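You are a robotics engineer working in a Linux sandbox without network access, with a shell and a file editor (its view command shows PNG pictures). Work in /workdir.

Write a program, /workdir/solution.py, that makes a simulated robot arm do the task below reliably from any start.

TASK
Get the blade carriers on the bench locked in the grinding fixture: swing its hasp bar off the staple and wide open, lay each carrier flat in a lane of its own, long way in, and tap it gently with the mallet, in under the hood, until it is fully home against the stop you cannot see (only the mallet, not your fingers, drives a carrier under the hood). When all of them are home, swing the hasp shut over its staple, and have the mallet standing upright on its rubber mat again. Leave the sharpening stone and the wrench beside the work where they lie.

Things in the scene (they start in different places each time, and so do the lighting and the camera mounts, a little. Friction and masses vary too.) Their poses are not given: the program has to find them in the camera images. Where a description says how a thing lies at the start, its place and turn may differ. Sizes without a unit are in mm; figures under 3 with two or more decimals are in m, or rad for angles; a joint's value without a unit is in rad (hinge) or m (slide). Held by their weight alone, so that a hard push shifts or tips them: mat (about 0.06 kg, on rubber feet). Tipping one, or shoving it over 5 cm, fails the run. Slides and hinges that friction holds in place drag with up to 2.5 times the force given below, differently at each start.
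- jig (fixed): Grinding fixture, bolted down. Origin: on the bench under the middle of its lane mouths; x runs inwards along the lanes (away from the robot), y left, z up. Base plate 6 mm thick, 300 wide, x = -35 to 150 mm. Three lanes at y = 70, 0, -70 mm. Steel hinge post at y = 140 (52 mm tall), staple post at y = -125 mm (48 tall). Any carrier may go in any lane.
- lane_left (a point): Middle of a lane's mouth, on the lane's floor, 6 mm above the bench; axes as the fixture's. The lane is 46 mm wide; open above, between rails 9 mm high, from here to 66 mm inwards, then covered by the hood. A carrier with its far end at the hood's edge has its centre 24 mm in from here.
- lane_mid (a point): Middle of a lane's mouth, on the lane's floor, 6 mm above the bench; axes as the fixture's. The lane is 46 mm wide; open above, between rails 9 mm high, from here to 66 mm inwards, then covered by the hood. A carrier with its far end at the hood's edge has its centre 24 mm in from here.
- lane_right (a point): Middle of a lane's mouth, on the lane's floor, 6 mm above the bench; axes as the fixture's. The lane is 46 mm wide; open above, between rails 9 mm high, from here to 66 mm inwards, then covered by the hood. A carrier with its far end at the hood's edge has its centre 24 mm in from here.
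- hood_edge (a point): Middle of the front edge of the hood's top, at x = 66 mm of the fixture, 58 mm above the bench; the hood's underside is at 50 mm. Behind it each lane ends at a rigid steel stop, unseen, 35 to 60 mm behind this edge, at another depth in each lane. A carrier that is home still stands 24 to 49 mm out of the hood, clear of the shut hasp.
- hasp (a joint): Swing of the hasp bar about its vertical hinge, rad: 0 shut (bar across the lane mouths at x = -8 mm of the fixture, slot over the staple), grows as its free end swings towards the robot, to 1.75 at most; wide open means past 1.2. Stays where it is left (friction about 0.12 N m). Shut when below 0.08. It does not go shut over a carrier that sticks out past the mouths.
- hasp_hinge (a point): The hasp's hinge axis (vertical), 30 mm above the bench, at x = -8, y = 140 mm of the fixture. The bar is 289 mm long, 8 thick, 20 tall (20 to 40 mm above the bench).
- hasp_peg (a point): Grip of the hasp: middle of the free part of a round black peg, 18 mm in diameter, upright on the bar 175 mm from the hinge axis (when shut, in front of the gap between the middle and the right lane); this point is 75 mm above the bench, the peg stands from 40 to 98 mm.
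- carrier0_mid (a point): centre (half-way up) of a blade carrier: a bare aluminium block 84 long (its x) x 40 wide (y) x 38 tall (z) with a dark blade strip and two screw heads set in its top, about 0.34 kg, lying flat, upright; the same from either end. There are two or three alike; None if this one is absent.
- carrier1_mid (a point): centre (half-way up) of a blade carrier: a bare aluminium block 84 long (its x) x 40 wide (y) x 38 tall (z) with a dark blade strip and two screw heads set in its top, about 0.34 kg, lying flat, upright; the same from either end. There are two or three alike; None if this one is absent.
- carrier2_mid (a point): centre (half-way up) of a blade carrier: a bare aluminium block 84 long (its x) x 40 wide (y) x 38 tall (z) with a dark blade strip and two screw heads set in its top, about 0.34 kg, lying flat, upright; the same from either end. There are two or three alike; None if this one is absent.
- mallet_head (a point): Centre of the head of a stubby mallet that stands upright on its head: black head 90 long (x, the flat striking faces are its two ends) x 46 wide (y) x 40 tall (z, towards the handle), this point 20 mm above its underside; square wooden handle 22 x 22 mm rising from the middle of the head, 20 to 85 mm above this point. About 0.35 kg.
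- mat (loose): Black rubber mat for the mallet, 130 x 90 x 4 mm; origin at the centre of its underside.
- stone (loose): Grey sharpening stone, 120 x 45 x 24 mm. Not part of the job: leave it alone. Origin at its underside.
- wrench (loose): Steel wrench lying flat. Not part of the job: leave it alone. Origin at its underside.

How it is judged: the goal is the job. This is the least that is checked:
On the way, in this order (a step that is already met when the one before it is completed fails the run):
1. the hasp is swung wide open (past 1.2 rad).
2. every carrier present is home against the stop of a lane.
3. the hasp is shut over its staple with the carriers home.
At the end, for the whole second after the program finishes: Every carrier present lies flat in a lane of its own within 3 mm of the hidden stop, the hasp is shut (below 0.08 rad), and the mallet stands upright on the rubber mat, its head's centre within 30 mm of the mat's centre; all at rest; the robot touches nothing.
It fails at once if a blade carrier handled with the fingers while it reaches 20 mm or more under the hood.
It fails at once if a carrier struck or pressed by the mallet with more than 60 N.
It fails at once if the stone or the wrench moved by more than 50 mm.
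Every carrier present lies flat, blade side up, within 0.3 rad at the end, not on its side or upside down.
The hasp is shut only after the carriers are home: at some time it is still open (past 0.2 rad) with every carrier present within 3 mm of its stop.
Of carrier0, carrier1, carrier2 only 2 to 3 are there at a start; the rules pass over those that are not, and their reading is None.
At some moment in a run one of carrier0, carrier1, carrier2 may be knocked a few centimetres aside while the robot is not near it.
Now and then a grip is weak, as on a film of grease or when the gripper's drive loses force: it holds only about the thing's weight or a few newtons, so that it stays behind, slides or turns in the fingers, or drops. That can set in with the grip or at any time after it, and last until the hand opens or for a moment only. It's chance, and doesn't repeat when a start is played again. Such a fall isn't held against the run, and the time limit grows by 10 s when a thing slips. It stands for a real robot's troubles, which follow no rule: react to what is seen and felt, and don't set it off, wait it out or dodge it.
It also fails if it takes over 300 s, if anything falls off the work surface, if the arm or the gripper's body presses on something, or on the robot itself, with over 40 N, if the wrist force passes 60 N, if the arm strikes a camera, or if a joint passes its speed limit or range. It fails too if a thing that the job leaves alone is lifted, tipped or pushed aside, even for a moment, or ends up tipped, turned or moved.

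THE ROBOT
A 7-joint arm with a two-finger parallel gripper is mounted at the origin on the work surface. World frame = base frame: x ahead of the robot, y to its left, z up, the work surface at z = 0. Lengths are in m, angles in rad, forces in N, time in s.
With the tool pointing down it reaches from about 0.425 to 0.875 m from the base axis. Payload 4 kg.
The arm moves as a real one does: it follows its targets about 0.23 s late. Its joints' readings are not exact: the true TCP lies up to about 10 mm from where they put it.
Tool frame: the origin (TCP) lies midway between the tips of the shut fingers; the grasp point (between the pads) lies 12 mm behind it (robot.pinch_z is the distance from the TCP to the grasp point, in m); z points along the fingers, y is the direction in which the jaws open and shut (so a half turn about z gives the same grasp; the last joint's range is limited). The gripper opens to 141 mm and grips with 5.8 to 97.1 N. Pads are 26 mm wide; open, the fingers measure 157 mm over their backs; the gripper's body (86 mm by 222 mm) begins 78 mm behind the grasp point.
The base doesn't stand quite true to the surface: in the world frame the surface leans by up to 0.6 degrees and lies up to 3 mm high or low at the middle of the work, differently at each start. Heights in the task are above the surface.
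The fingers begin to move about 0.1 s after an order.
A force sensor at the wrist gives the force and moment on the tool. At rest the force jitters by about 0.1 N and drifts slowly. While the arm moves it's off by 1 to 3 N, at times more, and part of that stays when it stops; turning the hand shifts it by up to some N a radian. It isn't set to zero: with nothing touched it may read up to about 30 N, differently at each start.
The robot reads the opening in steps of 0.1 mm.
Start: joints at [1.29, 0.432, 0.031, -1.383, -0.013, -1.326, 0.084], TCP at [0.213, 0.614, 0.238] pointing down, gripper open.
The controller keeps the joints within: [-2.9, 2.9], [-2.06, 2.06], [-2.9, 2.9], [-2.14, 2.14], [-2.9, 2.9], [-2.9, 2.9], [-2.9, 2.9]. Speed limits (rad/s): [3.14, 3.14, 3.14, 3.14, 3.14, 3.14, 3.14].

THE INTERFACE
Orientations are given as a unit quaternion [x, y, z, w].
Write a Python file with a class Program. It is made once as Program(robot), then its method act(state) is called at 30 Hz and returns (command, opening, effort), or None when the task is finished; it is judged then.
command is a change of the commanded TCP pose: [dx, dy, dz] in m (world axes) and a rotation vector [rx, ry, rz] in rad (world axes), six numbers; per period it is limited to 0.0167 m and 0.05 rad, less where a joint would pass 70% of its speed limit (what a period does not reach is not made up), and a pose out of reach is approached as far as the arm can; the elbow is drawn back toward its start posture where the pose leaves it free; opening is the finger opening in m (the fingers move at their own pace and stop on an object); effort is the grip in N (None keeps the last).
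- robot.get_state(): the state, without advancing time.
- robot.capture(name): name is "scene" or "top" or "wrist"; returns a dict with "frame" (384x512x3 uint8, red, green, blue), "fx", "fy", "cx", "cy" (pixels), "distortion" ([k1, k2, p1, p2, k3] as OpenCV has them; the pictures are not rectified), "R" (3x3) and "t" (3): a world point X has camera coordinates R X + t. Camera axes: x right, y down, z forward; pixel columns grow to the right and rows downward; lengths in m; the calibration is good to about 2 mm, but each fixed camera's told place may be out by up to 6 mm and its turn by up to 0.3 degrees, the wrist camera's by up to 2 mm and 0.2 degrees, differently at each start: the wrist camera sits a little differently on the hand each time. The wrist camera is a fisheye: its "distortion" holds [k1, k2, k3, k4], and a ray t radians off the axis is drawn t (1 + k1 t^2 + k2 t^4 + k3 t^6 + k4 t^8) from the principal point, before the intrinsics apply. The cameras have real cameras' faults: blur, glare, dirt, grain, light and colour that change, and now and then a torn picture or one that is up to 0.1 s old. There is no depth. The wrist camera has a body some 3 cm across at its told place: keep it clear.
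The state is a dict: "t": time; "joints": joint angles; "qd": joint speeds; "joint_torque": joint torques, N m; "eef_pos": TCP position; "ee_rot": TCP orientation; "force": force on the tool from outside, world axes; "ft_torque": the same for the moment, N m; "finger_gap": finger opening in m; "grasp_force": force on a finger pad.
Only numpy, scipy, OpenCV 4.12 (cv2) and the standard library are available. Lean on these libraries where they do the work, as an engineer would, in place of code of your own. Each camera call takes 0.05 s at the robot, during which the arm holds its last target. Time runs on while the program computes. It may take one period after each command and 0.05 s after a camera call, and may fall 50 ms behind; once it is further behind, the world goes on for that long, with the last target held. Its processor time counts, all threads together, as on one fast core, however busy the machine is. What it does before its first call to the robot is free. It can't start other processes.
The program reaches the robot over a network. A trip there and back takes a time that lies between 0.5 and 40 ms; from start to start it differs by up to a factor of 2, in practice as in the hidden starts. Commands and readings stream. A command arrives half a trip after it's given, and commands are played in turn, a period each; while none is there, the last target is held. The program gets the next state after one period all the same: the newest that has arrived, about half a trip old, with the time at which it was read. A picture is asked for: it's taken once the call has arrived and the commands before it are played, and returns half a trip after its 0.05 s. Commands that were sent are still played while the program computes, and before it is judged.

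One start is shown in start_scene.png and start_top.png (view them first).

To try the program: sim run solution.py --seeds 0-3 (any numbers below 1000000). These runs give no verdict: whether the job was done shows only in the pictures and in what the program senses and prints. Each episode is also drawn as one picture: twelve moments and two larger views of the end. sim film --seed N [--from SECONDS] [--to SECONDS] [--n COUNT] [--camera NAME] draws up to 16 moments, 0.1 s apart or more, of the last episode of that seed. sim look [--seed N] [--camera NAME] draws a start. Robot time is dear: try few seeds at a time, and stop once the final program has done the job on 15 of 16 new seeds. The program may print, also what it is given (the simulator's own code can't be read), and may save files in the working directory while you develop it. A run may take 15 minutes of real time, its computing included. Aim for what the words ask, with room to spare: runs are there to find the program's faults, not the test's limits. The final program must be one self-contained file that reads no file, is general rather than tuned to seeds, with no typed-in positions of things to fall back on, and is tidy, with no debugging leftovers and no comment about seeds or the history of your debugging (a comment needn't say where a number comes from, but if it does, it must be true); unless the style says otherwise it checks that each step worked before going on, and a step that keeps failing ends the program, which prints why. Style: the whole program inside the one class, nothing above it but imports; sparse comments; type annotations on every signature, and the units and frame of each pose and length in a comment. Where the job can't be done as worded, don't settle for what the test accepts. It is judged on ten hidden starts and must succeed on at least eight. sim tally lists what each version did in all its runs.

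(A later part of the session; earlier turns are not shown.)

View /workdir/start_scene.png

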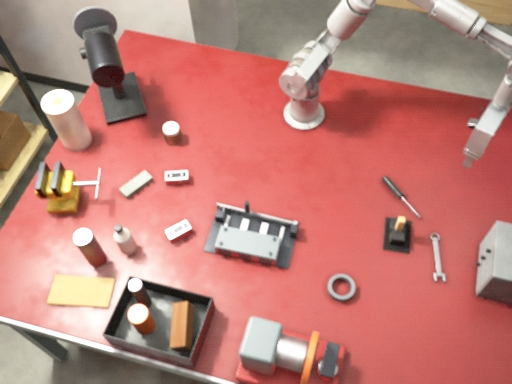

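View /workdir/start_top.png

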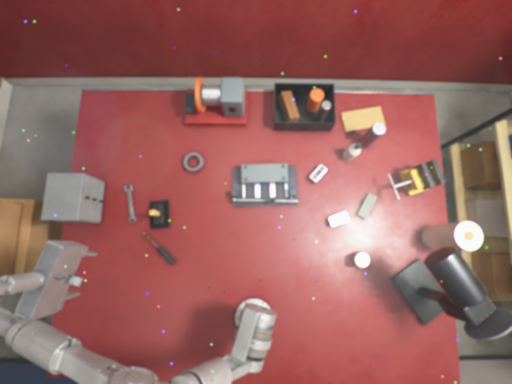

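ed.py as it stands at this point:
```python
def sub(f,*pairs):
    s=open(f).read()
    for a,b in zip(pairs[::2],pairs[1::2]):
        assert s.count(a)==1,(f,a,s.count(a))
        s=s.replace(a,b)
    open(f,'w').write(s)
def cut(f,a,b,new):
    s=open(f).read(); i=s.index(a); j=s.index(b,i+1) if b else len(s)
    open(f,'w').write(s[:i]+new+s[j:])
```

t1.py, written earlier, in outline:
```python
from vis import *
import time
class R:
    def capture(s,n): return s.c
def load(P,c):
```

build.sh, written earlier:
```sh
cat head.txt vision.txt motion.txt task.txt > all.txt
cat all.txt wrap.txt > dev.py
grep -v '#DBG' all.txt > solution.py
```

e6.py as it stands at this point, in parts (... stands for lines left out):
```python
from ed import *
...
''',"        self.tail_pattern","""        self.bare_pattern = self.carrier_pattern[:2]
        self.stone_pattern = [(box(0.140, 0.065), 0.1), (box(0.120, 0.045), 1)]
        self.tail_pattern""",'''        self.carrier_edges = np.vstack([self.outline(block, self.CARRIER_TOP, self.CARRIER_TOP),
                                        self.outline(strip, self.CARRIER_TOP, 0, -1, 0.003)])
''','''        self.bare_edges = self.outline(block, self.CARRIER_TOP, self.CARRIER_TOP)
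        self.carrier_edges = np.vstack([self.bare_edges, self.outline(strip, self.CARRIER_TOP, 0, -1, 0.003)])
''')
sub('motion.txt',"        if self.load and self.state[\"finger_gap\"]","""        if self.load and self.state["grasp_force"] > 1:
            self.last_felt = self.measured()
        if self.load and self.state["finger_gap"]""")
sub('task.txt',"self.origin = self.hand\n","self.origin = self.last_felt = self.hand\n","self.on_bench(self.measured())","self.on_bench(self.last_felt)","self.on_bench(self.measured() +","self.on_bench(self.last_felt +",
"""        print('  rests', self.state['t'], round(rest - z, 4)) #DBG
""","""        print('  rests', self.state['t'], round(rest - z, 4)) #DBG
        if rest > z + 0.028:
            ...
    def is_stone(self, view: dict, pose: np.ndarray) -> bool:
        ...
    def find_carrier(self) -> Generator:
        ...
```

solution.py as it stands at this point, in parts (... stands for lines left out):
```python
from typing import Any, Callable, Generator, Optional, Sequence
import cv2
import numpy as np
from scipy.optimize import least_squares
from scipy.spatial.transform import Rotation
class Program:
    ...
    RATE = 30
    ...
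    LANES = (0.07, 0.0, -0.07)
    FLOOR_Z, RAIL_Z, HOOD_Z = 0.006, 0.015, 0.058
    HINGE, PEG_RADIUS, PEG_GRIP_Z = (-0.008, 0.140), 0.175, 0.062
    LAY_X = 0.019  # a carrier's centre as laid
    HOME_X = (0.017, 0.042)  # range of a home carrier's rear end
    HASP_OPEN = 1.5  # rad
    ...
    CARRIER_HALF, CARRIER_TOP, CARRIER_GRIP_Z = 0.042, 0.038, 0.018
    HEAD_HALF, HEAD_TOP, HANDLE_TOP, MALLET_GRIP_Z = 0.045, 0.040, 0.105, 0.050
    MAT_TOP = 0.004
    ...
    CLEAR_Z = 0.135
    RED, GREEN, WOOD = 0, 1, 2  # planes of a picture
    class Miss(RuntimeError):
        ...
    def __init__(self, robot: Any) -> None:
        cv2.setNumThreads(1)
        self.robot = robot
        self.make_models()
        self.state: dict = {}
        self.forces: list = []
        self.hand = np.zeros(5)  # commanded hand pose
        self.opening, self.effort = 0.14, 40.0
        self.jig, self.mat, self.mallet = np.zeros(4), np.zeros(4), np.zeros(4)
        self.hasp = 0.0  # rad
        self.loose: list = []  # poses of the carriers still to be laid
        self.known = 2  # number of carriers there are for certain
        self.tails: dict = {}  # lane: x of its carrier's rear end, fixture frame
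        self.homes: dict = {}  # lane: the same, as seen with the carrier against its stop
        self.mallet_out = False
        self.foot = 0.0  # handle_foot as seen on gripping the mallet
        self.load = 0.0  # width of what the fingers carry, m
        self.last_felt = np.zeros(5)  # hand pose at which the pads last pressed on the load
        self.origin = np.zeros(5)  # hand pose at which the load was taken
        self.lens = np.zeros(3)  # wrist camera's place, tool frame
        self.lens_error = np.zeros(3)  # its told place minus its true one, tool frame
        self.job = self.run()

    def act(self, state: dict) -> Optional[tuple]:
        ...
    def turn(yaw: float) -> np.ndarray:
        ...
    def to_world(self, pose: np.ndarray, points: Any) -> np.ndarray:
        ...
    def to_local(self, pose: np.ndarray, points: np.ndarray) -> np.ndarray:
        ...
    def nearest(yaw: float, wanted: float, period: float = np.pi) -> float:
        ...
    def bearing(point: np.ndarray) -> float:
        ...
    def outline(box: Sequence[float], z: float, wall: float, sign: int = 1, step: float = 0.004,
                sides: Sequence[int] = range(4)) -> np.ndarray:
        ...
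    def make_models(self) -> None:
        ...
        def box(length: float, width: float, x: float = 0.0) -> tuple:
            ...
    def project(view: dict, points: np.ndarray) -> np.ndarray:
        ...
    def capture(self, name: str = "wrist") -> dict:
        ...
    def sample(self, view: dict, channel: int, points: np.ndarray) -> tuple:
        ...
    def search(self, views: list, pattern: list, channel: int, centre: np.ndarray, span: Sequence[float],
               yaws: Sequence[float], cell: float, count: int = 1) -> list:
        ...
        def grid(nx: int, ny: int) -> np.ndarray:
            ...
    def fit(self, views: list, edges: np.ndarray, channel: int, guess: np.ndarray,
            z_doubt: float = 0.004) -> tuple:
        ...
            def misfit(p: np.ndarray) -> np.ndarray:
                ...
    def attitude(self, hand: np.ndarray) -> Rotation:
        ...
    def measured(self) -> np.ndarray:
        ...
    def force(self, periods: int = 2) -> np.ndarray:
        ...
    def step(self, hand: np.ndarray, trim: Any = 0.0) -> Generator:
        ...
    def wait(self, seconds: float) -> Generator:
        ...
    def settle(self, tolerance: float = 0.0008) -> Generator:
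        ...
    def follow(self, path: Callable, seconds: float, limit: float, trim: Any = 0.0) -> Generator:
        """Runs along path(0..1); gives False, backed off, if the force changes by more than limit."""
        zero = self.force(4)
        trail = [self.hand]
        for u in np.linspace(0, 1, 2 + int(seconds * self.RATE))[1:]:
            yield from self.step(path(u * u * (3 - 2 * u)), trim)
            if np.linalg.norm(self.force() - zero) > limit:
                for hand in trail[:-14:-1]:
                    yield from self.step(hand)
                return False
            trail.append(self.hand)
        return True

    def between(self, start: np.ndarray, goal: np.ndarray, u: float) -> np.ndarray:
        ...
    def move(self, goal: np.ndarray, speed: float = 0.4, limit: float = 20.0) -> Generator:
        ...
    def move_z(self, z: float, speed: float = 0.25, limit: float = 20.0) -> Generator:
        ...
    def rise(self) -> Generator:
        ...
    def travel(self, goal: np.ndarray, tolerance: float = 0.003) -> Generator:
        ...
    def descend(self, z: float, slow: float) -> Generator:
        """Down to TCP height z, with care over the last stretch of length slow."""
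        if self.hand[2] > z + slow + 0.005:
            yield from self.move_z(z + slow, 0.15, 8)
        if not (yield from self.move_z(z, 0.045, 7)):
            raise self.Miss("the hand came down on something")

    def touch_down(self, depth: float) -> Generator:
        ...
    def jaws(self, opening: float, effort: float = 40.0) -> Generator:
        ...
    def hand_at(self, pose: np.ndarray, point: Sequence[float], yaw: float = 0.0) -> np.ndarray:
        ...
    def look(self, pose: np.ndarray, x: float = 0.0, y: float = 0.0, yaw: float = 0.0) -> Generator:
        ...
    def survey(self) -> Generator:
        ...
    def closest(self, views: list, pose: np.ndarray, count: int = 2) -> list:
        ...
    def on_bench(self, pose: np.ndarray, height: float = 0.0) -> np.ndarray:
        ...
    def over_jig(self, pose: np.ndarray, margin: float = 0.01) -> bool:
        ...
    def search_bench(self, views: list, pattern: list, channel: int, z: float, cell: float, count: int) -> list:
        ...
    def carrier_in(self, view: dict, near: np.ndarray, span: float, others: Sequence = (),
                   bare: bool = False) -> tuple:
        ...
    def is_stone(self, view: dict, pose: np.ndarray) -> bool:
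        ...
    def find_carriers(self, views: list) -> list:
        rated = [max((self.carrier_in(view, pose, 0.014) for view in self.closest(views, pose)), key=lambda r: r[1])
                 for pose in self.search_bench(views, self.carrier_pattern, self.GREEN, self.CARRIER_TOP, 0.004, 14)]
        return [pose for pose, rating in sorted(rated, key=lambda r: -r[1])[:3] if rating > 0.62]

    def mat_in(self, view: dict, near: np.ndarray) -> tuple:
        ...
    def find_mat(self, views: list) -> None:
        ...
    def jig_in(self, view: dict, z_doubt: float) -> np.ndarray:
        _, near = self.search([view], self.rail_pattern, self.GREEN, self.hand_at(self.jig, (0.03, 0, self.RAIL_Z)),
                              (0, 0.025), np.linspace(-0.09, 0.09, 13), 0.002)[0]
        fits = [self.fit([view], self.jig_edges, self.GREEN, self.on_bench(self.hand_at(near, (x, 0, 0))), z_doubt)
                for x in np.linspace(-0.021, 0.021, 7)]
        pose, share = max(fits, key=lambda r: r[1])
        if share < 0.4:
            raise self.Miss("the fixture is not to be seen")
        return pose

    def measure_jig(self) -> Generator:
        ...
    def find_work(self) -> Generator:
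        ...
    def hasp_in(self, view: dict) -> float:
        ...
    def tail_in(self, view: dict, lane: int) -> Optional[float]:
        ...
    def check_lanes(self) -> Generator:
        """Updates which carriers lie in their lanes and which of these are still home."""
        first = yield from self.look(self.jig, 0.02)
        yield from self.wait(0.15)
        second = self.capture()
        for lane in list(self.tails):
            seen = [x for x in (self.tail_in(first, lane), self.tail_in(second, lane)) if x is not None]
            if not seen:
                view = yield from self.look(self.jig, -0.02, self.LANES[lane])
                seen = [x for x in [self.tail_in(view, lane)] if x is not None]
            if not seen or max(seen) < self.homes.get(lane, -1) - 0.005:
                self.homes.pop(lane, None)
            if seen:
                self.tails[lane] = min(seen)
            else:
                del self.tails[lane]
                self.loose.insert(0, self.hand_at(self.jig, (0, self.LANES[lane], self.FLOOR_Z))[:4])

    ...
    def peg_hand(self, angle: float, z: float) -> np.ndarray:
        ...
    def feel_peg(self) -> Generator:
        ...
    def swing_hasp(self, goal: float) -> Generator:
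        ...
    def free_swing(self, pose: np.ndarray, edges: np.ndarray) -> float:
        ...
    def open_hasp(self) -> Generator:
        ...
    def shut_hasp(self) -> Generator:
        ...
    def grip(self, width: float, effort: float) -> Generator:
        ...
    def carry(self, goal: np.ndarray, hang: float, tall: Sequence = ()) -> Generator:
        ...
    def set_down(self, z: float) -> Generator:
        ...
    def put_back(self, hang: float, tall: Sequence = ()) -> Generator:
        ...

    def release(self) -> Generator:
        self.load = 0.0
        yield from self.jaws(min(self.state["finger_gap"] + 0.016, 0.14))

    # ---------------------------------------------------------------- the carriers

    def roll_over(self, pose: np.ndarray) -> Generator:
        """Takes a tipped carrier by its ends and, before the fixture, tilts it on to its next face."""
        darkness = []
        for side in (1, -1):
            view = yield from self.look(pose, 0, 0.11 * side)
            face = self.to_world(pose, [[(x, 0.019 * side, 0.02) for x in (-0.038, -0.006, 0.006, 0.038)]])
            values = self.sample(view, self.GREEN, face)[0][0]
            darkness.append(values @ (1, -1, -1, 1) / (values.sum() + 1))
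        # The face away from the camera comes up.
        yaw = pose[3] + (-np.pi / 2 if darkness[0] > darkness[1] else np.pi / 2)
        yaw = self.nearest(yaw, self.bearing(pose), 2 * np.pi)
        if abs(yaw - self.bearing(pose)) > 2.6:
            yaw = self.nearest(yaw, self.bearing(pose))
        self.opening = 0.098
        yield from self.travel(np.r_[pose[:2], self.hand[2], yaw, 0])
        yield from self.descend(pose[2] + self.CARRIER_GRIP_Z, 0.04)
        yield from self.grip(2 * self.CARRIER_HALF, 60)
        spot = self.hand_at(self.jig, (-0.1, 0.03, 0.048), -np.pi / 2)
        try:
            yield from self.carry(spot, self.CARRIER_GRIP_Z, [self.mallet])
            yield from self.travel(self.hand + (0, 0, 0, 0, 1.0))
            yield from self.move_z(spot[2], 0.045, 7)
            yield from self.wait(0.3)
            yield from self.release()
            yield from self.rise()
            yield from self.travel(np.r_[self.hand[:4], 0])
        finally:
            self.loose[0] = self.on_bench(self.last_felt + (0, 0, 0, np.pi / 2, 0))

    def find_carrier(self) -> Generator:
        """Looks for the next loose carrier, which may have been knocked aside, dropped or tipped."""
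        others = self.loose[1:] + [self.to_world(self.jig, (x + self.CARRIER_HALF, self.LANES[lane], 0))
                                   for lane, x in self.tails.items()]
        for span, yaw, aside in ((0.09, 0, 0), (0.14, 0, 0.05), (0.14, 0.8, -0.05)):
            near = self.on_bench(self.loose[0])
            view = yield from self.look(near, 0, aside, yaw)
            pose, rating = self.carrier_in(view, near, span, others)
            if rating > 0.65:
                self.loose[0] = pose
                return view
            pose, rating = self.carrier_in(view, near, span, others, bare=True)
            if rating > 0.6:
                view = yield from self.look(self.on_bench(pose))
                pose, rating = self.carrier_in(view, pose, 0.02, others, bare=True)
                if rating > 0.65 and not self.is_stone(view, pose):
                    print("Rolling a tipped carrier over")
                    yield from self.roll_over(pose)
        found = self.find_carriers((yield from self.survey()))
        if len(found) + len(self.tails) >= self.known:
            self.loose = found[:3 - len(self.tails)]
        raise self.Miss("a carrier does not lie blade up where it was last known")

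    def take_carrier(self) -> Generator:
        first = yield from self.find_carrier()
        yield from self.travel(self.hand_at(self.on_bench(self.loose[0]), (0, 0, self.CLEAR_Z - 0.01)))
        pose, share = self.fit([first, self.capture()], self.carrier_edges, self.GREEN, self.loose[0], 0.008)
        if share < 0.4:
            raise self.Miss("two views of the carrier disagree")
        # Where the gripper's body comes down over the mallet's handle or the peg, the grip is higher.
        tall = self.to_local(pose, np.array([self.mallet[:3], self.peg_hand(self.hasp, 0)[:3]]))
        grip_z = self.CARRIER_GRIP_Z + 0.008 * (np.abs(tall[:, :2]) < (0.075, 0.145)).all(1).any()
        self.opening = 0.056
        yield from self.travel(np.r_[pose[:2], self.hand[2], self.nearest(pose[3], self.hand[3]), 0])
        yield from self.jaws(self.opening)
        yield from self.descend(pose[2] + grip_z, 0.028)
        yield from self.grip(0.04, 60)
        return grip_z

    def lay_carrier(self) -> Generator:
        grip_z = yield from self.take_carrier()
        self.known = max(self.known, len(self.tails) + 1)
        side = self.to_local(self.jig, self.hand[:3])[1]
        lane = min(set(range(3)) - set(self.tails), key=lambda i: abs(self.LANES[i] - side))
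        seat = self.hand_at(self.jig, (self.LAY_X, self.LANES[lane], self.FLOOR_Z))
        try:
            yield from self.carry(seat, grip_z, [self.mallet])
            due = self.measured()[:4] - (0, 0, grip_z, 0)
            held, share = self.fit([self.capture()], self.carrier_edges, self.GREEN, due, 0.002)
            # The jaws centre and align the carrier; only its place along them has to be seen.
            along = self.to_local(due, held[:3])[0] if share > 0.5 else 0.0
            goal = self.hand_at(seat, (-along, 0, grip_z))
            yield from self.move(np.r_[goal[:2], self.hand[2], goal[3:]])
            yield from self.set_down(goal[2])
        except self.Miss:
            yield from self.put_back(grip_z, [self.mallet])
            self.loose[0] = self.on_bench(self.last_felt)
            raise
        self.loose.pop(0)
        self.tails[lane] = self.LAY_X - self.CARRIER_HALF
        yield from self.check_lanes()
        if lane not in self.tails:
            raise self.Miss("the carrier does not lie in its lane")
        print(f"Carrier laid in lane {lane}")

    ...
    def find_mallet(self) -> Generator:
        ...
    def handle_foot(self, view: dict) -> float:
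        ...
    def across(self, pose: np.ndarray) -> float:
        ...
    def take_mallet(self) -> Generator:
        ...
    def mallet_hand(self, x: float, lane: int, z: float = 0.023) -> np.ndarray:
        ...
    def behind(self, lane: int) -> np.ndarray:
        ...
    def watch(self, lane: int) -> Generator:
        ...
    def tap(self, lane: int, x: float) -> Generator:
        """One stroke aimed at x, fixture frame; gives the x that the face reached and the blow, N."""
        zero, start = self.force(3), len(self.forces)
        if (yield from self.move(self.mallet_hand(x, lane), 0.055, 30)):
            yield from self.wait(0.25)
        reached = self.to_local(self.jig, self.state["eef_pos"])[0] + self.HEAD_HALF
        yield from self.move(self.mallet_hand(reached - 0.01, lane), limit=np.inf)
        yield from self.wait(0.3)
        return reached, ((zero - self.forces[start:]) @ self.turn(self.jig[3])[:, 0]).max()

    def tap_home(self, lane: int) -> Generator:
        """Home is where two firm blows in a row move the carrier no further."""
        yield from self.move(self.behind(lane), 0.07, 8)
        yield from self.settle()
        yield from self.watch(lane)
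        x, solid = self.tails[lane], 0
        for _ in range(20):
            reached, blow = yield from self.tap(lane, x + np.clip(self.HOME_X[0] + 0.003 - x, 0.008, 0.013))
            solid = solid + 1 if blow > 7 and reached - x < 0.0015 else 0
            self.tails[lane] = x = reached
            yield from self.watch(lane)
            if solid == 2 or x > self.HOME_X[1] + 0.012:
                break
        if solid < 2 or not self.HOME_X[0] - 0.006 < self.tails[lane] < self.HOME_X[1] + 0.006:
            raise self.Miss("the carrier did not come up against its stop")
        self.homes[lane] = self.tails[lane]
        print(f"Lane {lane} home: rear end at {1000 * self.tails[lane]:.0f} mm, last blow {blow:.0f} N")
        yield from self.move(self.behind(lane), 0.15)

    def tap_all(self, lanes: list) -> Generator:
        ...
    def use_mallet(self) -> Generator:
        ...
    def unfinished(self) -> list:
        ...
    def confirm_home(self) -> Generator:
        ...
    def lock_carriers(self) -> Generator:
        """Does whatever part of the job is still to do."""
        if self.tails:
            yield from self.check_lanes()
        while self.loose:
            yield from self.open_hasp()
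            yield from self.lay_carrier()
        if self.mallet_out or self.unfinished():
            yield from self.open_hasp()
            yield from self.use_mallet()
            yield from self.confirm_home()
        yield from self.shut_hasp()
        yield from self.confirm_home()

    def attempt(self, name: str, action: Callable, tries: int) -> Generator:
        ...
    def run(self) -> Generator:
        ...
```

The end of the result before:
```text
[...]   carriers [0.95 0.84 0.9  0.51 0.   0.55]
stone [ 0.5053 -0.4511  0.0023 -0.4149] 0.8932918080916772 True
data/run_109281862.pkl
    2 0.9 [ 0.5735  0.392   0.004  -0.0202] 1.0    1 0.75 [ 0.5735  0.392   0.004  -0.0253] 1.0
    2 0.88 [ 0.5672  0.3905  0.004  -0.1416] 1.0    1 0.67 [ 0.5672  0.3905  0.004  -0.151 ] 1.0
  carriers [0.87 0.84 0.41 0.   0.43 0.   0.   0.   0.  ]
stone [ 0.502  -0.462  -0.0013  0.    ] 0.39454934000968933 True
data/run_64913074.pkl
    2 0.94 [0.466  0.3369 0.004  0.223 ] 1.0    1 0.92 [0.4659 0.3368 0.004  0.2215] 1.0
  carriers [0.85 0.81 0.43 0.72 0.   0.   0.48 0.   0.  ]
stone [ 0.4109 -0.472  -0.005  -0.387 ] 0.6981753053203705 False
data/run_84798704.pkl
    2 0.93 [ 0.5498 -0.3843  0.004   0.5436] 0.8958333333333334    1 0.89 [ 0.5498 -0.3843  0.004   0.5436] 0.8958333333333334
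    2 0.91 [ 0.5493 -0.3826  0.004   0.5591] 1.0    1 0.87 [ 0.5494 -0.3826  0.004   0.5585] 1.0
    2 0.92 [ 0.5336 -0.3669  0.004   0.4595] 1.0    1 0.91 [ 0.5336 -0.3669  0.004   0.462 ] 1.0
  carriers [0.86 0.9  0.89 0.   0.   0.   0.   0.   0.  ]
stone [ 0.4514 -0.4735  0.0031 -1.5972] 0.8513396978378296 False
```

```bash
cd /workdir; cat > e7.py <<'E'
from ed import *
sub('head.txt',"        self.tails: dict","        self.fallen = False  # whether the first of them may have tipped\n        self.tails: dict","        self.known = 2  # number of carriers there are for certain\n","","        self.loose:","        self.known = 2  # number of carriers there are for certain\n        self.loose:")
sub('task.txt',"""            pose, rating = self.carrier_in(view, near, span, others, bare=True)
""","""            if not self.fallen:
                continue
            pose, rating = self.carrier_in(view, near, span, others, bare=True)
""","            self.loose[0] = self.on_bench(self.last_felt)\n","            self.loose[0], self.fallen = self.on_bench(self.last_felt), True\n",
"                del self.tails[lane]\n","                del self.tails[lane]\n                self.fallen = True\n",
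"        self.loose.pop(0)\n","        self.loose.pop(0)\n        self.fallen = False\n",
"        while self.loose:\n            yield from self.open_hasp()\n","        while self.loose:\n            if not self.fallen or self.hasp < 0.5:\n                yield from self.open_hasp()\n")
E
python3 e7.py; sh build.sh
(cat dev.py; echo "WHICH='ac'"; cat inj.txt) > injA.py; (cat dev.py; echo "WHICH='bd'"; cat inj.txt) > injB.py
sim run injA.py --seeds 15 > logA.txt & sim run injB.py --seeds 16 > logB.txt; wait; grep -v '^ *tap.*\]$' logA.txt logB.txt -h | grep -v '  jig'
```

```text
seed 15: ran (255.47 s, 3.41 s of it while the program computed)
  peaks (forces smoothed over 0.04 s; joint_speed as a share of its limit): {'wrist_N': 43.36, 'joint_speed': 0.53}
  printed:
      mats [0.81 0.75 0.13 0.38 0.35 0.4  0.42 0.25]
      carriers [0.93 0.88 0.8  0.36 0.43 0.   0.  ]
      hood -0.0008453791838125974
      lens error [-0.0012  0.0027]
      hasp 0.066 146.14914
    Found the fixture, the mat and 3 carriers
    Hasp swung to 1.21 rad
      carrier [ 0.453   0.2444 -0.0008 -0.3842] [ 0.4554  0.2426  0.0039 -0.3861] 0.9520786763247797
      two views [ 0.4556  0.2426  0.0032 -0.3877] 0.8611111111111112
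      grip 38.2667 0.03944 59.993988275527954
    INJECT a 39.7667 [-0.0522  0.1181  0.1069]
    At 40 s, locking the carriers in: the load fell from the fingers
      carrier [ 0.571   0.1672 -0.0008 -0.2311] [0.535  0.0881 0.0031 0.0792] 0.46920986703990664
      bare [ 0.5342  0.0871 -0.0012  0.0841] 0.7901879563564207
      bare [0.534  0.089  0.0032 0.1208] 0.8708371356610329
    Rolling a tipped carrier over
      roll [0.534  0.089  0.0032 0.1208] [np.float64(0.5123101760903521), np.float64(0.641326960392438)] 1.6916115297106191
      grip 52.9167 0.083776 59.98538911342621
      carrier [ 0.4828  0.1091 -0.0008 -0.1718] [ 0.4746  0.0963  0.0025 -0.2398] 0.8598151234621854
      two views [ 0.4748  0.0963  0.0034 -0.2395] 0.9259259259259259
      grip 73.9167 0.03944 59.99105215072632
      held [ 0.0011 -0.0001 -0.0259] 0.008227407094723 0.88
      rests 80.6583 0.0042
      [L1 -25 -1 0.92]  [L1 -25 -1 0.92]Carrier laid in lane 1
    Hasp swung to 1.50 rad
      carrier [ 0.5838  0.3104 -0.0008  1.0771] [0.5864 0.3077 0.0031 1.0698] 0.9501217724913258
      two views [0.5865 0.3077 0.0029 1.0682] 0.9166666666666666
      grip 97.9083 0.039848 28.138116002082825
    At 98 s, locking the carriers in: the grip is weak
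      [L1 -25 -1 0.92]  [L1 -25 -1 0.91]  carrier [ 0.5864  0.3077 -0.0008  1.0698] [0.5862 0.3076 0.0035 1.0672] 0.9504008712404866
      two views [0.5864 0.3077 0.0031 1.0639] 0.8425925925925926
      grip 108.7167 0.039712 59.99766290187836
      held [ 0.0021 -0.0006 -0.0162] 0.0005399945341447165 1.0
      rests 115.7917 0.0025
      [L1 -25 -1 0.91]  [L1 -25 -1 0.92]  [L0 -25 -0 0.93]  [L0 -25 -0 0.93]Carrier laid in lane 0
      carrier [ 0.5389 -0.434  -0.0008 -0.5858] [ 0.6001 -0.4738 -0.0016 -0.5802] 0.6349373559157054
      carrier [ 0.5389 -0.434  -0.0008 -0.5858] [ 0.6007 -0.4736 -0.0005 -0.5948] 0.605805781723439
      carrier [ 0.5389 -0.434  -0.0008 -0.5858] [ 0.5994 -0.4743 -0.002  -0.5858] 0.6944127113654696
      two views [ 0.6014 -0.474  -0.0012 -0.5904] 0.9074074074074074
      grip 128.85 0.039712 59.933985471725464
      held [ 0.0011 -0.0001 -0.0171] 0.009049921181336323 1.0
      rests 135.95 0.0027
      [L1 -25 -1 0.92]  [L1 -25 -1 0.92]  [L0 -25 -0 0.92]  [L0 -25 -0 0.93]  [L2 -23 -1 0.91]  [L2 -23 -1 0.91]Carrier laid in lane 2
      handle 0.9274201393127441 [ 0.2985 -0.31    0.004  -0.1887] 1.0
      mat [ 0.2905 -0.3105 -0.0008 -0.1069] 0.8219242166389118
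      head -0.003462801999374923
      grip 150.6333 0.021624 89.99802231788635
     foot 0.3  [L0 -24 1 0.93]
       tap 31.4 12.2N foot 0.5  [L0 31 -0 0.92]Lane 0 home: rear end at 31 mm, last blow 12 N
     foot 0.3  [L1 -25 -0 0.93]
    
      rests 182.975 0.0172
    At 184 s, locking the carriers in: the mallet is slipping in the fingers
      [L1 10 1 0.94]  [L1 11 1 0.93]  [L0 30 -1 0.93]  [L0 30 -1 0.94]  [L2 -23 -1 0.91]  [L2 -23 -1 0.91]  handle 0.9393130540847778 [ 0.4886  0.0784  0.0031 -0.1567] 1.0
      mat [ 0.2913 -0.3096 -0.0008 -0.108 ] 0.44695160341890233
      head -0.004099604330898277
      grip 198.15 0.021624 89.99980330467224
     foot 0.8  [L1 10 2 0.87]
       tap 23.2 11.1N foot 1.0  [L1 22 2 0.92]Lane 1 home: rear end at 22 mm, last blow 11 N
     foot 0.8  [L2 -24 0 0.93]
       tap 38.8 10.8N foot 1.0  [L2 37 3 0.91]Lane 2 home: rear end at 37 mm, last blow 11 N
      rests 232.8917 -0.0024
      handle 0.9277945160865784 [ 0.2909 -0.3102  0.0031 -0.104 ] 1.0
      mat [ 0.2904 -0.3104 -0.0008 -0.1062] 0.8670087830586867
    Mallet stands 1 mm from the middle of its mat
      [L1 22 1 0.95]  [L1 22 1 0.95]  [L0 30 -1 0.93]  [L0 30 -1 0.93]  [L2 38 4 0.90]  [L2 38 4 0.90]Hasp swung to -0.00 rad
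      hasp -0.0019999999999999983 137.29942
      [L1 22 1 0.94]  [L1 22 1 0.94]  [L0 30 -1 0.94]  [L0 30 -1 0.94]  [L2 38 4 0.90]  [L2 38 4 0.90]Done: 3 carriers home, hasp seen at -0.002 rad
    data/run_75721359.pkl
seed 15 drawn, picture: /workdir/pics/film_16_15.png
1 run
seed 16: ran (137.62 s, 7.0 s of it while the program computed)
  peaks (forces smoothed over 0.04 s; joint_speed as a share of its limit): {'wrist_N': 47.47, 'joint_speed': 0.45}
  printed:
      mats [0.76 0.84 0.02 0.37 0.37 0.38 0.41 0.26]
      carriers [0.85 0.4  0.81 0.47 0.   0.36 0.  ]
      hood 0.003184714296592464
      lens error [-0.0021  0.0008]
      hasp 0.078 82.83723
    Found the fixture, the mat and 2 carriers
    Hasp swung to 1.50 rad
      carrier [0.4391 0.255  0.0032 0.2581] [0.4413 0.2555 0.0051 0.2607] 0.8472730537592355
      two views [0.4415 0.2554 0.0047 0.2625] 0.8055555555555556
      grip 38.225 0.039576 60.00373721122742
      held [ 0.0011  0.     -0.0256] 0.004059182876208475 0.875
      rests 45.1667 0.0021
      [L0 -24 0 0.90]  [L0 -24 0 0.90]Carrier laid in lane 0
      carrier [0.6063 0.352  0.0032 0.7223] [0.6108 0.3532 0.005  0.7237] 0.9543484035184828
      two views [0.611  0.3533 0.004  0.725 ] 0.9629629629629629
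      grip 55.1 0.039712 59.993764758110046
    INJECT b 56.9667 [0.0344 0.0796 0.0966]
    At 58 s, locking the carriers in: the load fell from the fingers
      [L0 -24 1 0.89]  [L0 -24 1 0.88]  carrier [0.6182 0.08   0.0032 0.0628] [0.5515 0.1551 0.0154 0.0234] 0.5360543876886368
      bare [ 0.6995  0.1133  0.0212 -0.0691] 0.7899106740951538
      bare [ 0.6998  0.1129  0.0215 -0.066 ] 0.5780801201058972
      carrier [0.6182 0.08   0.0032 0.0628] [0.5558 0.1788 0.0606 0.0167] 0.48476351912205035
      bare [ 0.5867 -0.0276  0.006   1.513 ] 0.7445221428687756
      bare [ 0.5877 -0.0227  0.0222  1.4971] 0.9161031236571651
    Rolling a tipped carrier over
      roll [ 0.5877 -0.0227  0.0222  1.4971] [np.float64(0.3571547828436965), np.float64(0.023113990729994344)] -0.07367253908889149
    bump 73.4917 [-0.5202  1.925   9.5582] [ 0.5877 -0.0227  0.0433 -0.0737  0.    ]
    At 74 s, locking the carriers in: the hand came down on something
      [L0 -24 0 0.89]  [L0 -24 0 0.89]  carrier [0.6182 0.08   0.0032 0.0628] [0.5531 0.1528 0.0227 0.029 ] 0.5758982329599319
      bare [ 0.7076  0.1167  0.0032 -0.0658] 0.7672840058803558
      bare [ 0.6997  0.1119  0.0098 -0.0654] 0.5899448269797909
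      carrier [0.6182 0.08   0.0032 0.0628] [0.5553 0.1783 0.0628 0.0148] 0.527641549706459
      bare [ 0.5868 -0.0275  0.0062  1.5132] 0.7124684773958646
      bare [ 0.5878 -0.0223  0.0212  1.5001] 0.9551605505328025
    Rolling a tipped carrier over
      roll [ 0.5878 -0.0223  0.0212  1.5001] [np.float64(0.10571929262554303), np.float64(-0.04425780018202782)] -0.070656707511358
    bump 90.4 [-1.3806  0.9756  8.3135] [ 0.5878 -0.0223  0.0423 -0.0707  0.    ]
    At 91 s, locking the carriers in: the hand came down on something
      [L0 -24 1 0.88]  [L0 -24 0 0.89]  carrier [0.6182 0.08   0.0032 0.0628] [0.5525 0.1526 0.023  0.0186] 0.5495584641323714
      bare [ 0.5903 -0.0116  0.0389  1.5209] 0.7877639050667102
      bare [ 0.5877 -0.0227  0.0172  1.4939] 0.9356459225377729
    Rolling a tipped carrier over
      roll [ 0.5877 -0.0227  0.0172  1.4939] [np.float64(0.34556805077587305), np.float64(0.08936122130127296)] -0.07685145208380217
    bump 104.2 [-0.7819  0.2524  7.7029] [ 0.5877 -0.0227  0.0411 -0.0769  0.    ]
    At 105 s, locking the carriers in: the hand came down on something
      [L0 -24 0 0.89]  [L0 -24 0 0.89]  carrier [0.6182 0.08   0.0032 0.0628] [0.5537 0.1486 0.0355 0.0287] 0.4952736789897337
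      bare [ 0.5902 -0.0116  0.0387  1.5165] 0.7776481761382177
      bare [ 0.5877 -0.0224  0.0152  1.4967] 0.9392013992032697
    Rolling a tipped carrier over
      roll [ 0.5877 -0.0224  0.0152  1.4967] [np.float64(0.32520961646385665), np.float64(0.050009854729276)] -0.07404730066603182
    bump 117.7333 [-0.6694  1.7537 10.7857] [ 0.5877 -0.0224  0.0415 -0.074   0.    ]
    At 118 s, locking the carriers in: the hand came down on something
      [L0 -24 0 0.89]  [L0 -24 0 0.88]  carrier [0.6182 0.08   0.0032 0.0628] [0.5529 0.1522 0.0244 0.0301] 0.564064269264539
      bare [ 0.7077  0.1166  0.0032 -0.0671] 0.7628087103366852
      bare [0.7228 0.0905 0.0032 1.5064] 0.5006287693977356
      carrier [0.6182 0.08   0.0032 0.0628] [ 0.5867 -0.0273  0.0061  1.5095] 0.45206244510632976
      bare [ 0.5867 -0.0275  0.0061  1.5112] 0.7353039040015295
      bare [ 0.5876 -0.0228  0.023   1.4961] 0.9145432624124712
    Rolling a tipped carrier over
      roll [ 0.5876 -0.0228  0.023   1.4961] [np.float64(0.0822776856754033), np.float64(-0.009006755069794826)] -0.07473464647857053
    bump 134.4667 [-3.5921  0.7448 11.446 ] [ 0.5876 -0.0228  0.0427 -0.0747  0.    ]
    At 135 s, locking the carriers in: the hand came down on something
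    Stopped at 136 s: locking the carriers in failed 6 times
    data/run_82617578.pkl
seed 16 drawn, picture: /workdir/pics/film_15_16.png
1 run
```

```bash
cd /workdir; cat > t8.py <<'E'
from t1 import *
out=[]
for n in (75721359,82617578):
    D,T,J,M=pickle.load(open(f'data/run_{n}.pkl','rb'))
    F=np.array([s['force'] for s in T]); d=F-np.median(F,0)
    for s,f in zip(T,d):
        if np.linalg.norm(f)>17 and (n==75721359 or s['t']<80): print(round(s['t'],2),f,s['hand'],s['eef_pos'])
    out+=[gam(c['frame'],.8) for c in D if n==75721359 and (119.5<c['st']['t']<124.5 or 44<c['st']['t']<48) or n!=75721359 and 64<c['st']['t']<71]
mont(out,'pics/m.png')
E
python3 t8.py
```

View /workdir/pics/m.png

```text
177.79 [-12.4878  -1.4614  13.0008] [ 0.5513  0.0666  0.0722 -1.7431  0.    ] [0.5369 0.0679 0.0733]
177.82 [-14.5043  -2.0302  13.3946] [ 0.5515  0.0665  0.0722 -1.7431  0.    ] [0.5369 0.067  0.0733]
177.86 [-21.4532   4.2919  20.9569] [ 0.5515  0.0665  0.0722 -1.7431  0.    ] [0.5366 0.0667 0.0731]
177.89 [-20.7378   1.1799  22.2601] [ 0.5515  0.0665  0.0722 -1.7431  0.    ] [0.5367 0.0669 0.0732]
177.93 [-23.2329   2.1858  25.7936] [ 0.5515  0.0665  0.0722 -1.7431  0.    ] [0.537  0.0668 0.0733]
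177.96 [-24.8424   2.3498  27.9538] [ 0.5515  0.0665  0.0722 -1.7431  0.    ] [0.5372 0.0668 0.0734]
177.99 [-26.1247   2.3805  29.368 ] [ 0.5515  0.0665  0.0722 -1.7431  0.    ] [0.5373 0.0667 0.0734]
178.03 [-27.2079   2.5372  31.0034] [ 0.5515  0.0665  0.0722 -1.7431  0.    ] [0.5375 0.0666 0.0735]
178.06 [-27.8336   2.5956  31.791 ] [ 0.5515  0.0665  0.0722 -1.7431  0.    ] [0.5376 0.0667 0.0735]
178.09 [-28.4098   2.4569  32.5389] [ 0.5515  0.0665  0.0722 -1.7431  0.    ] [0.5377 0.0666 0.0736]
178.12 [-28.9052   2.2882  32.8514] [ 0.5511  0.0666  0.0722 -1.7431  0.    ] [0.5377 0.0666 0.0736]
178.16 [-29.2248   2.205   33.0604] [ 0.5498  0.0668  0.0722 -1.7431  0.    ] [0.5378 0.0666 0.0736]
178.19 [-29.2964   2.4719  33.4484] [ 0.5479  0.0672  0.0722 -1.7431  0.    ] [0.5378 0.0666 0.0736]
178.22 [-29.461    2.3427  33.6209] [ 0.5455  0.0676  0.0722 -1.7431  0.    ] [0.5378 0.0666 0.0736]
178.26 [-29.3674   2.3375  33.4029] [ 0.5428  0.0681  0.0722 -1.7431  0.    ] [0.5378 0.0666 0.0736]
178.29 [-29.3708   2.1276  33.4418] [ 0.5399  0.0686  0.0722 -1.7431  0.    ] [0.5378 0.0666 0.0736]
178.32 [-29.2581   2.2589  33.2459] [ 0.537   0.0691  0.0722 -1.7431  0.    ] [0.5378 0.0666 0.0736]
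178.36 [-29.2793   2.2051  33.2809] [ 0.5343  0.0695  0.0722 -1.7431  0.    ] [0.5379 0.0666 0.0736]
178.39 [-25.3546   1.6037  29.9733] [ 0.5319  0.0699  0.0722 -1.7431  0.    ] [0.5377 0.0667 0.0736]
178.43 [-20.9091   0.072   25.606 ] [ 0.53    0.0703  0.0722 -1.7431  0.    ] [0.5374 0.0668 0.0735]
178.46 [-18.664   -1.2029  21.9196] [ 0.5287  0.0705  0.0722 -1.7431  0.    ] [0.5371 0.0669 0.0734]
178.49 [-15.3821  -1.6301  18.5804] [ 0.5282  0.0706  0.0722 -1.7431  0.    ] [0.5368 0.0671 0.0732]
178.53 [-12.0048  -2.4154  14.3043] [ 0.5282  0.0706  0.0722 -1.7431  0.    ] [0.5364 0.0673 0.0731]
73.49 [-1.3121  4.5744 18.4212] [ 0.5877 -0.0227  0.0442 -0.0737  0.    ] [ 0.5876 -0.0228  0.0519]
73.53 [-4.4937  1.6842 16.7264] [ 0.5877 -0.0227  0.0452 -0.0737  0.    ] [ 0.5878 -0.0227  0.0518]
73.56 [-5.2322  2.8261 22.3095] [ 0.5877 -0.0227  0.0462 -0.0737  0.    ] [ 0.5878 -0.0227  0.0517]
73.59 [-7.3991  2.996  24.904 ] [ 0.5877 -0.0227  0.0473 -0.0737  0.    ] [ 0.5876 -0.0227  0.0515]
73.62 [-7.8871  0.3521 27.2171] [ 0.5877 -0.0227  0.0485 -0.0737  0.    ] [ 0.5875 -0.0227  0.0514]
73.66 [-8.5455  4.2953 31.5885] [ 0.5877 -0.0227  0.0498 -0.0737  0.    ] [ 0.5875 -0.0227  0.0513]
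73.69 [-9.506   3.0909 33.0323] [ 0.5877 -0.0227  0.0511 -0.0737  0.    ] [ 0.5875 -0.0227  0.0513]
73.72 [-10.0343   4.0155  34.6526] [ 0.5877 -0.0227  0.0524 -0.0737  0.    ] [ 0.5876 -0.0227  0.0513]
73.76 [-11.0278   4.2946  36.3316] [ 0.5877 -0.0227  0.0538 -0.0737  0.    ] [ 0.5875 -0.0228  0.0513]
73.79 [-11.6616   4.6707  37.1614] [ 0.5877 -0.0227  0.0552 -0.0737  0.    ] [ 0.5876 -0.0228  0.0513]
73.83 [-11.6093   3.9727  34.011 ] [ 0.5877 -0.0227  0.0566 -0.0737  0.    ] [ 0.5876 -0.0228  0.0513]
73.86 [-10.4468   3.4152  29.2882] [ 0.5877 -0.0227  0.0581 -0.0737  0.    ] [ 0.5876 -0.0228  0.0514]
73.89 [-8.7173  1.7512 23.639 ] [ 0.5877 -0.0227  0.0595 -0.0737  0.    ] [ 0.5876 -0.0227  0.0515]
73.92 [-6.9686  0.3338 18.2603] [ 0.5877 -0.0227  0.0595 -0.0737  0.    ] [ 0.5875 -0.0227  0.0515]
```

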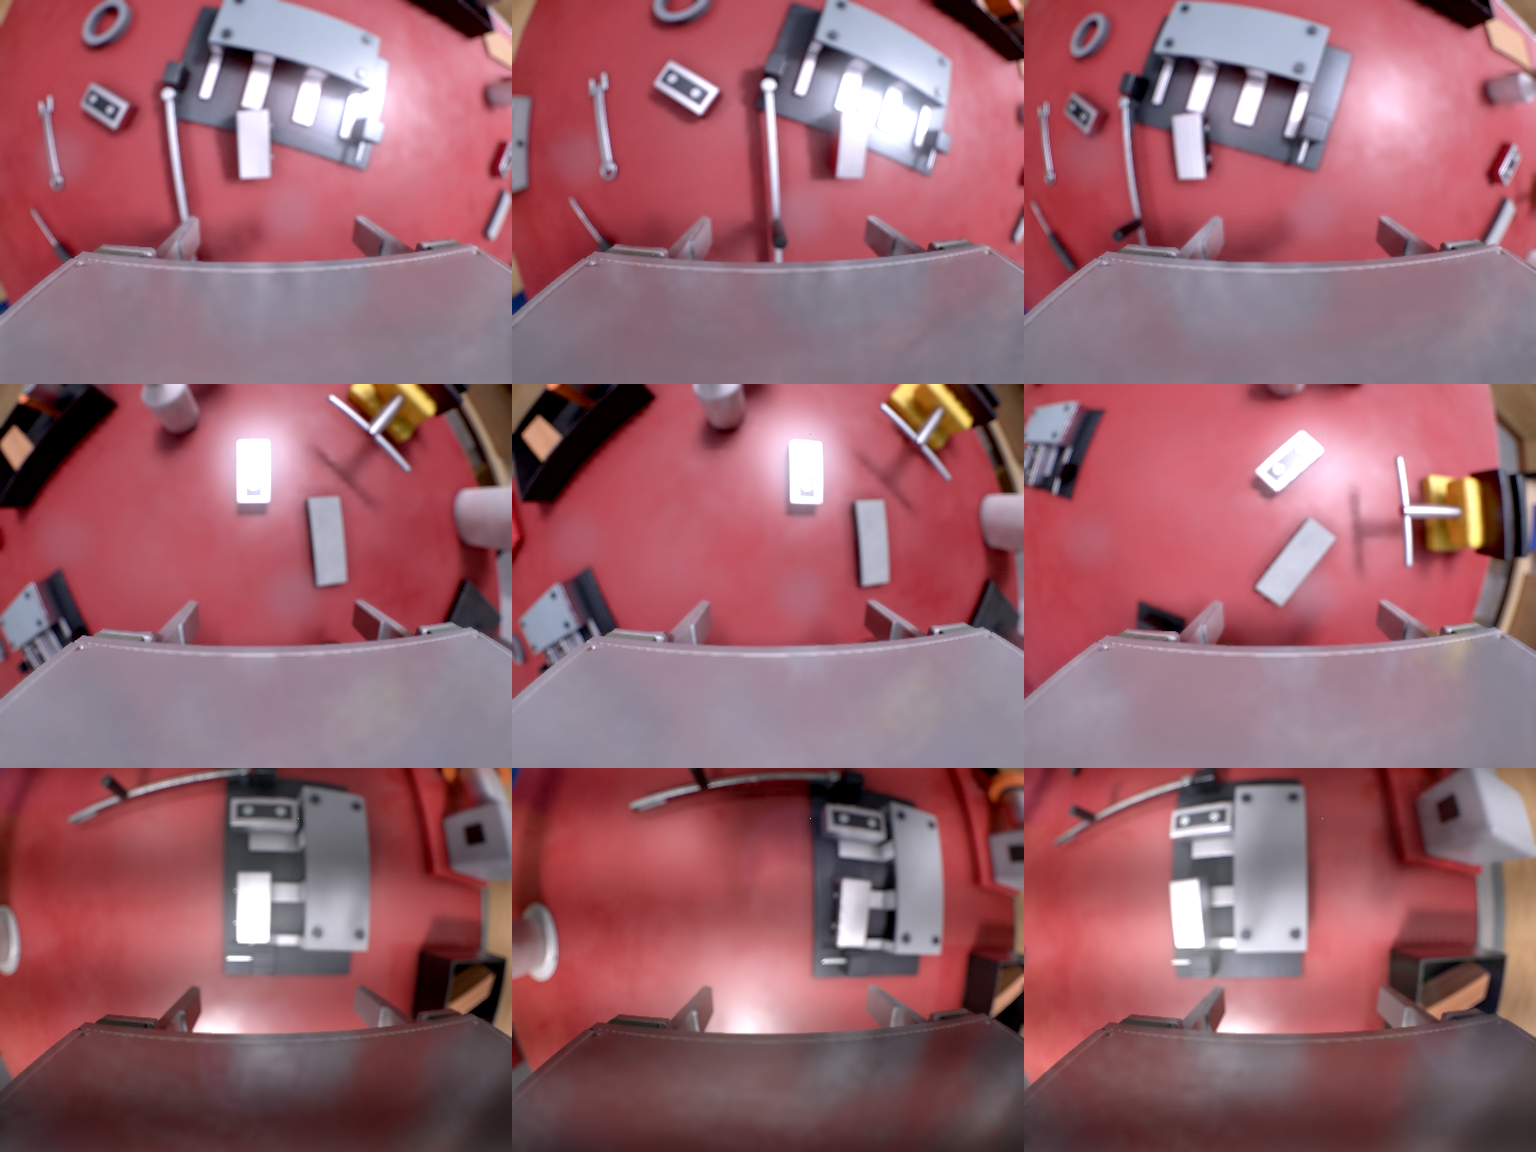

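```bash
cd /workdir; cat > e8.py <<'E'
from ed import *
sub('motion.txt','''                for hand in trail[:-14:-1]:
''','''                back = trail[-14:][0]
                periods = int(np.max(np.abs(back - self.hand) / (0.009, 0.009, 0.009, 0.03, 0.03))) + 1
                for hand in np.linspace(self.hand, back, periods + 1)[1:]:
''')
sub('task.txt',"0.008, 0.013))","0.008, 0.0115))","0.055, 30)","0.055, 20)",
"for view in self.closest(views, pose)), key=lambda r: r[1])\n                 for pose in self.search_bench(views, self.carrier_pattern, self.GREEN, self.CARRIER_TOP, 0.004, 14)]",
"for view in self.closest(views, pose, 3)),\n                     key=lambda r: r[1]) for pose in spots]",
"        rated = [max((self.carrier_in","        spots = self.search_bench(views, self.carrier_pattern, self.GREEN, self.CARRIER_TOP, 0.004, 14)\n        rated = [max((self.carrier_in",
'''            if not seen:
                view = yield from self.look(self.jig, -0.02, self.LANES[lane])
                seen = [x for x in [self.tail_in(view, lane)] if x is not None]
''','''            for back, aside in ((0.06, 0), (0, 0.07), (0, -0.07)):  # glare moves with the viewpoint
                if not seen:
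                    view = yield from self.look(self.jig, -back, self.LANES[lane] + aside)
                    seen = [x for x in [self.tail_in(view, lane)] if x is not None]
''',
'''        for span, yaw, aside in ((0.09, 0, 0), (0.14, 0, 0.05), (0.14, 0.8, -0.05)):
            near = self.on_bench(self.loose[0])
            view = yield from self.look(near, 0, aside, yaw)
''','''        for span, x, y in ((0.1, 0, 0), (0.14, -0.04, 0.07), (0.14, -0.04, -0.07), (0.14, 0.07, 0)):
            near = self.on_bench(self.loose[0])
            view = yield from self.look(near, x, y)
''','''                    print("Rolling a tipped carrier over")
                    yield from self.roll_over(pose)
''','''                    print("A carrier has tipped over")
                    yield from self.right_carrier(pose)
''','''        if share < 0.4:
            raise self.Miss("two views of the carrier''','''        if share < 0.3:
            raise self.Miss("two views of the carrier''',"if rating > 0.65 and not self.is_stone","if rating > 0.7 and not self.is_stone")
cut('task.txt',"    def roll_over","    def find_carrier(",'''    def rolling_yaw(self, pose: np.ndarray) -> Generator:
        """Hand yaw that has a tipped carrier by its ends, with its dark blade facing away from the camera."""
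        darkness = []
        for side in (1, -1):
            view = yield from self.look(pose, 0, 0.11 * side)
            face = self.to_world(pose, [[(x, 0.019 * side, 0.02) for x in (-0.038, -0.006, 0.006, 0.038)]])
            values = self.sample(view, self.GREEN, face)[0][0]
            darkness.append(values @ (1, -1, -1, 1) / (values.sum() + 1))
        bearing = self.bearing(pose)
        yaw = self.nearest(pose[3] + np.copysign(np.pi / 2, darkness[1] - darkness[0]), bearing, 2 * np.pi)
        print('  roll', pose, darkness, yaw) #DBG
        return yaw if abs(yaw - bearing) < 2.6 else self.nearest(yaw, bearing)

    def right_carrier(self, pose: np.ndarray) -> Generator:
        """Tilts a tipped carrier on to its next face, before the fixture; one on the fixture is only lifted off."""
        pose = np.r_[pose[:3], self.on_bench(pose)[3]]
        cramped = self.over_jig(pose, -0.015)
        yaw, width = (pose[3], 0.039) if cramped else ((yield from self.rolling_yaw(pose)), 2 * self.CARRIER_HALF)
        self.opening = width + 0.018
        yield from self.travel(np.r_[pose[:2], self.hand[2], yaw, 0])
        yield from self.jaws(self.opening)
        yield from self.descend(pose[2] + self.CARRIER_GRIP_Z, 0.04)
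        yield from self.grip(width, 60)
        spot = self.hand_at(self.jig, (-0.1, 0.03, 0.048), 0 if cramped else -np.pi / 2)
        try:
            yield from self.carry(spot, self.CARRIER_GRIP_Z, [self.mallet])
            if cramped:
                yield from self.set_down(self.jig[2] + self.CARRIER_GRIP_Z)
            else:
                yield from self.travel(self.hand + (0, 0, 0, 0, 1.0))
                yield from self.move_z(spot[2], 0.045, 7)
                yield from self.wait(0.3)
                yield from self.release()
                yield from self.rise()
                yield from self.travel(np.r_[self.hand[:4], 0])
        finally:
            self.loose[0] = self.on_bench(np.r_[self.last_felt[:3], self.jig[3]])

''')
sub('motion.txt',"self.move_z(z, 0.045, 7)","self.move_z(z, 0.04, 6)")
E
python3 e8.py; sh build.sh
(cat dev.py; echo "WHICH='bd'"; cat inj.txt) > injB.py
sim run injB.py --seeds 16 > logB.txt & sim run dev.py --seeds 17-19 > logA.txt; wait; grep -v '^ *tap.*\]$' logB.txt -h | grep -v '  jig'; grep -E '^seed|peaks|At |Done|Stop|bump|carriers|mats|Trace|Error' logA.txt
```

```text
seed 16: ran (216.65 s, 3.95 s of it while the program computed)
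  peaks (forces smoothed over 0.04 s; joint_speed as a share of its limit): {'wrist_N': 10.9, 'joint_speed': 0.46}
  printed:
      mats [0.76 0.84 0.02 0.37 0.37 0.38 0.41 0.26]
      carriers [0.85 0.4  0.81 0.47 0.   0.36 0.  ]
      hood 0.003144051429194057
      lens error [-0.0022  0.0008]
      hasp 0.078 78.68527
    Found the fixture, the mat and 2 carriers
    Hasp swung to 1.50 rad
      carrier [0.4391 0.255  0.0031 0.2581] [0.4414 0.2555 0.005  0.2589] 0.8103246890892417
      two views [0.4417 0.2554 0.0046 0.2625] 0.8055555555555556
      grip 38.7417 0.039576 59.99986231327057
      held [ 0.001  -0.     -0.0254] 0.0015992988476531272 0.8666666666666667
      rests 45.7167 0.0021
      [L0 -24 0 0.91]  [L0 -24 0 0.89]Carrier laid in lane 0
      carrier [0.6063 0.352  0.0031 0.7223] [0.6109 0.3531 0.005  0.7249] 0.9470746401002852
      two views [0.611  0.3532 0.0048 0.7251] 0.9537037037037037
      grip 55.75 0.039712 59.99217510223389
    INJECT b 57.6167 [0.0343 0.0796 0.0966]
    At 58 s, locking the carriers in: the load fell from the fingers
      [L0 -24 0 0.89]  [L0 -24 0 0.88]  carrier [0.6181 0.08   0.0031 0.0628] [ 0.5955  0.0039  0.0091 -0.6469] 0.5630130942949314
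      bare [ 0.596   0.0063  0.0202 -0.6458] 0.9379096510933667
      bare [ 0.5955  0.0068  0.0224 -0.6405] 0.9425259299816624
    A carrier has tipped over
      grip 68.5417 0.037672 59.98673379421234
      rests 74.675 0.0041
      carrier [ 0.4887  0.0704  0.0031 -0.063 ] [ 0.4887  0.0701  0.0045 -0.0415] 0.5583192285188694
      bare [ 0.4887  0.0701  0.0045 -0.0415] 0.9512858572529583
      bare [ 0.4885  0.0695  0.0078 -0.0588] 0.9305031588000636
    A carrier has tipped over
      roll [ 0.4885  0.0695  0.0078 -0.0588] [np.float64(-0.09863580722493555), np.float64(-0.08239080139508535)] 1.5119511285652152
      grip 88.175 0.083776 60.001888275146484
      carrier [ 0.4883  0.0712  0.0031 -0.063 ] [ 0.4892  0.0601  0.0057 -0.1639] 0.8600877855241913
      two views [ 0.4896  0.0599  0.0057 -0.1625] 0.7685185185185185
      grip 108.6583 0.039712 59.9778288602829
      held [ 0.0015  0.0001 -0.0174] 0.0011472564568719007 0.8717948717948718
      rests 114.4333 0.0025
      [L0 -24 0 0.90]  [L0 -24 0 0.90]  [L1 -25 1 0.88]  [L1 -25 1 0.88]Carrier laid in lane 1
      handle 0.9387482404708862 [ 0.5435 -0.3401  0.004   0.2104] 1.0
      mat [ 0.5443 -0.3355  0.0031  0.0675] 0.8933130459351973
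      head 0.00550512500352466
      grip 127.6333 0.021624 89.9614405632019
    INJECT d 129.25 [-0.0082 -0.2732  0.1306]
    At 130 s, locking the carriers in: the load fell from the fingers
      [L0 -24 0 0.89]  [L0 -24 0 0.90]  [L1 -25 0 0.88]  [L1 -25 1 0.89]  handle 0.8977655172348022 [ 0.5272 -0.1554  0.0071  0.561 ] 1.0
      handle 0.9319263696670532 [ 0.5264 -0.1543  0.0071  0.534 ] 1.0
      mat [ 0.5459 -0.3401  0.0031  0.0737] 0.8678937537984533
      head -0.00390423929504602
      grip 145.8833 0.021624 89.95199834930244
     foot 0.0  [L0 -24 0 0.92]
       tap 53.4 9.9N foot 0.8  [L0 30 -2 0.89]Lane 0 home: rear end at 30 mm, last blow 10 N
     foot 0.5  [L1 -24 1 0.92]
       tap 45.1 11.1N foot 0.5  [L1 22 -1 0.87]Lane 1 home: rear end at 22 mm, last blow 11 N
      rests 194.2417 0.0019
      handle 0.9463728666305542 [ 0.5455 -0.3399  0.0071  0.0549] 1.0
      mat [ 0.5443 -0.3353  0.0031  0.0703] 0.7926677362485366
    Mallet stands 5 mm from the middle of its mat
      [L0 29 -2 0.90]  [L0 29 -2 0.90]  [L1 21 -2 0.93]  [L1 21 -2 0.93]Hasp swung to -0.00 rad
      hasp 0.006000000000000005 73.361374
      [L0 30 -2 0.90]  [L0 30 -2 0.91]  [L1 21 -2 0.92]  [L1 22 -1 0.93]Done: 2 carriers home, hasp seen at 0.006 rad
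    data/run_82617578.pkl
seed 16 drawn, picture: /workdir/pics/film_17_16.png
1 run
seed 17: ran (150.48 s, 2.91 s of it while the program computed)
  peaks (forces smoothed over 0.04 s; joint_speed as a share of its limit): {'wrist_N': 10.51, 'joint_speed': 0.38}
      mats [0.88 0.71 0.09 0.32 0.38 0.41]
      carriers [0.91 0.82 0.39 0.   0.   0.26 0.   0.21 0.39 0.49]
    Found the fixture, the mat and 2 carriers
      [L0 29 -2 0.90]  [L0 29 -2 0.91]  [L2 37 2 0.86]  [L2 37 2 0.87]Done: 2 carriers home, hasp seen at 0.002 rad
seed 18: ran (178.12 s, 2.7 s of it while the program computed)
  peaks (forces smoothed over 0.04 s; joint_speed as a share of its limit): {'wrist_N': 12.97, 'joint_speed': 0.4}
      mats [0.78 0.78 0.13 0.34]
      carriers [0.85 0.86 0.87 0.4  0.42 0.   0.   0.   0.42 0.41]
    Found the fixture, the mat and 3 carriers
      [L2 37 -2 0.82]  [L2 37 -2 0.81]  [L0 30 -3 0.91]  [L0 30 -3 0.91]  [L1 21 -2 0.91]  [L1 21 -2 0.91]Done: 3 carriers home, hasp seen at 0.002 rad
seed 19: ran (148.17 s, 2.91 s of it while the program computed)
  peaks (forces smoothed over 0.04 s; joint_speed as a share of its limit): {'wrist_N': 13.84, 'joint_speed': 0.38}
      mats [0.76 0.72 0.2  0.39 0.28 0.24 0.48 0.49]
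      carriers [0.94 0.86 0.44 0.44 0.   0.22 0.   0.   0.   0.  ]
    Found the fixture, the mat and 2 carriers
      [L2 38 3 0.89]  [L2 38 4 0.90]  [L0 29 -1 0.88]  [L0 29 -1 0.86]Done: 2 carriers home, hasp seen at 0.002 rad
seed 17 drawn, picture: /workdir/pics/film_20_17.png
seed 18 drawn, picture: /workdir/pics/film_20_18.png
seed 19 drawn, picture: /workdir/pics/film_20_19.png
```

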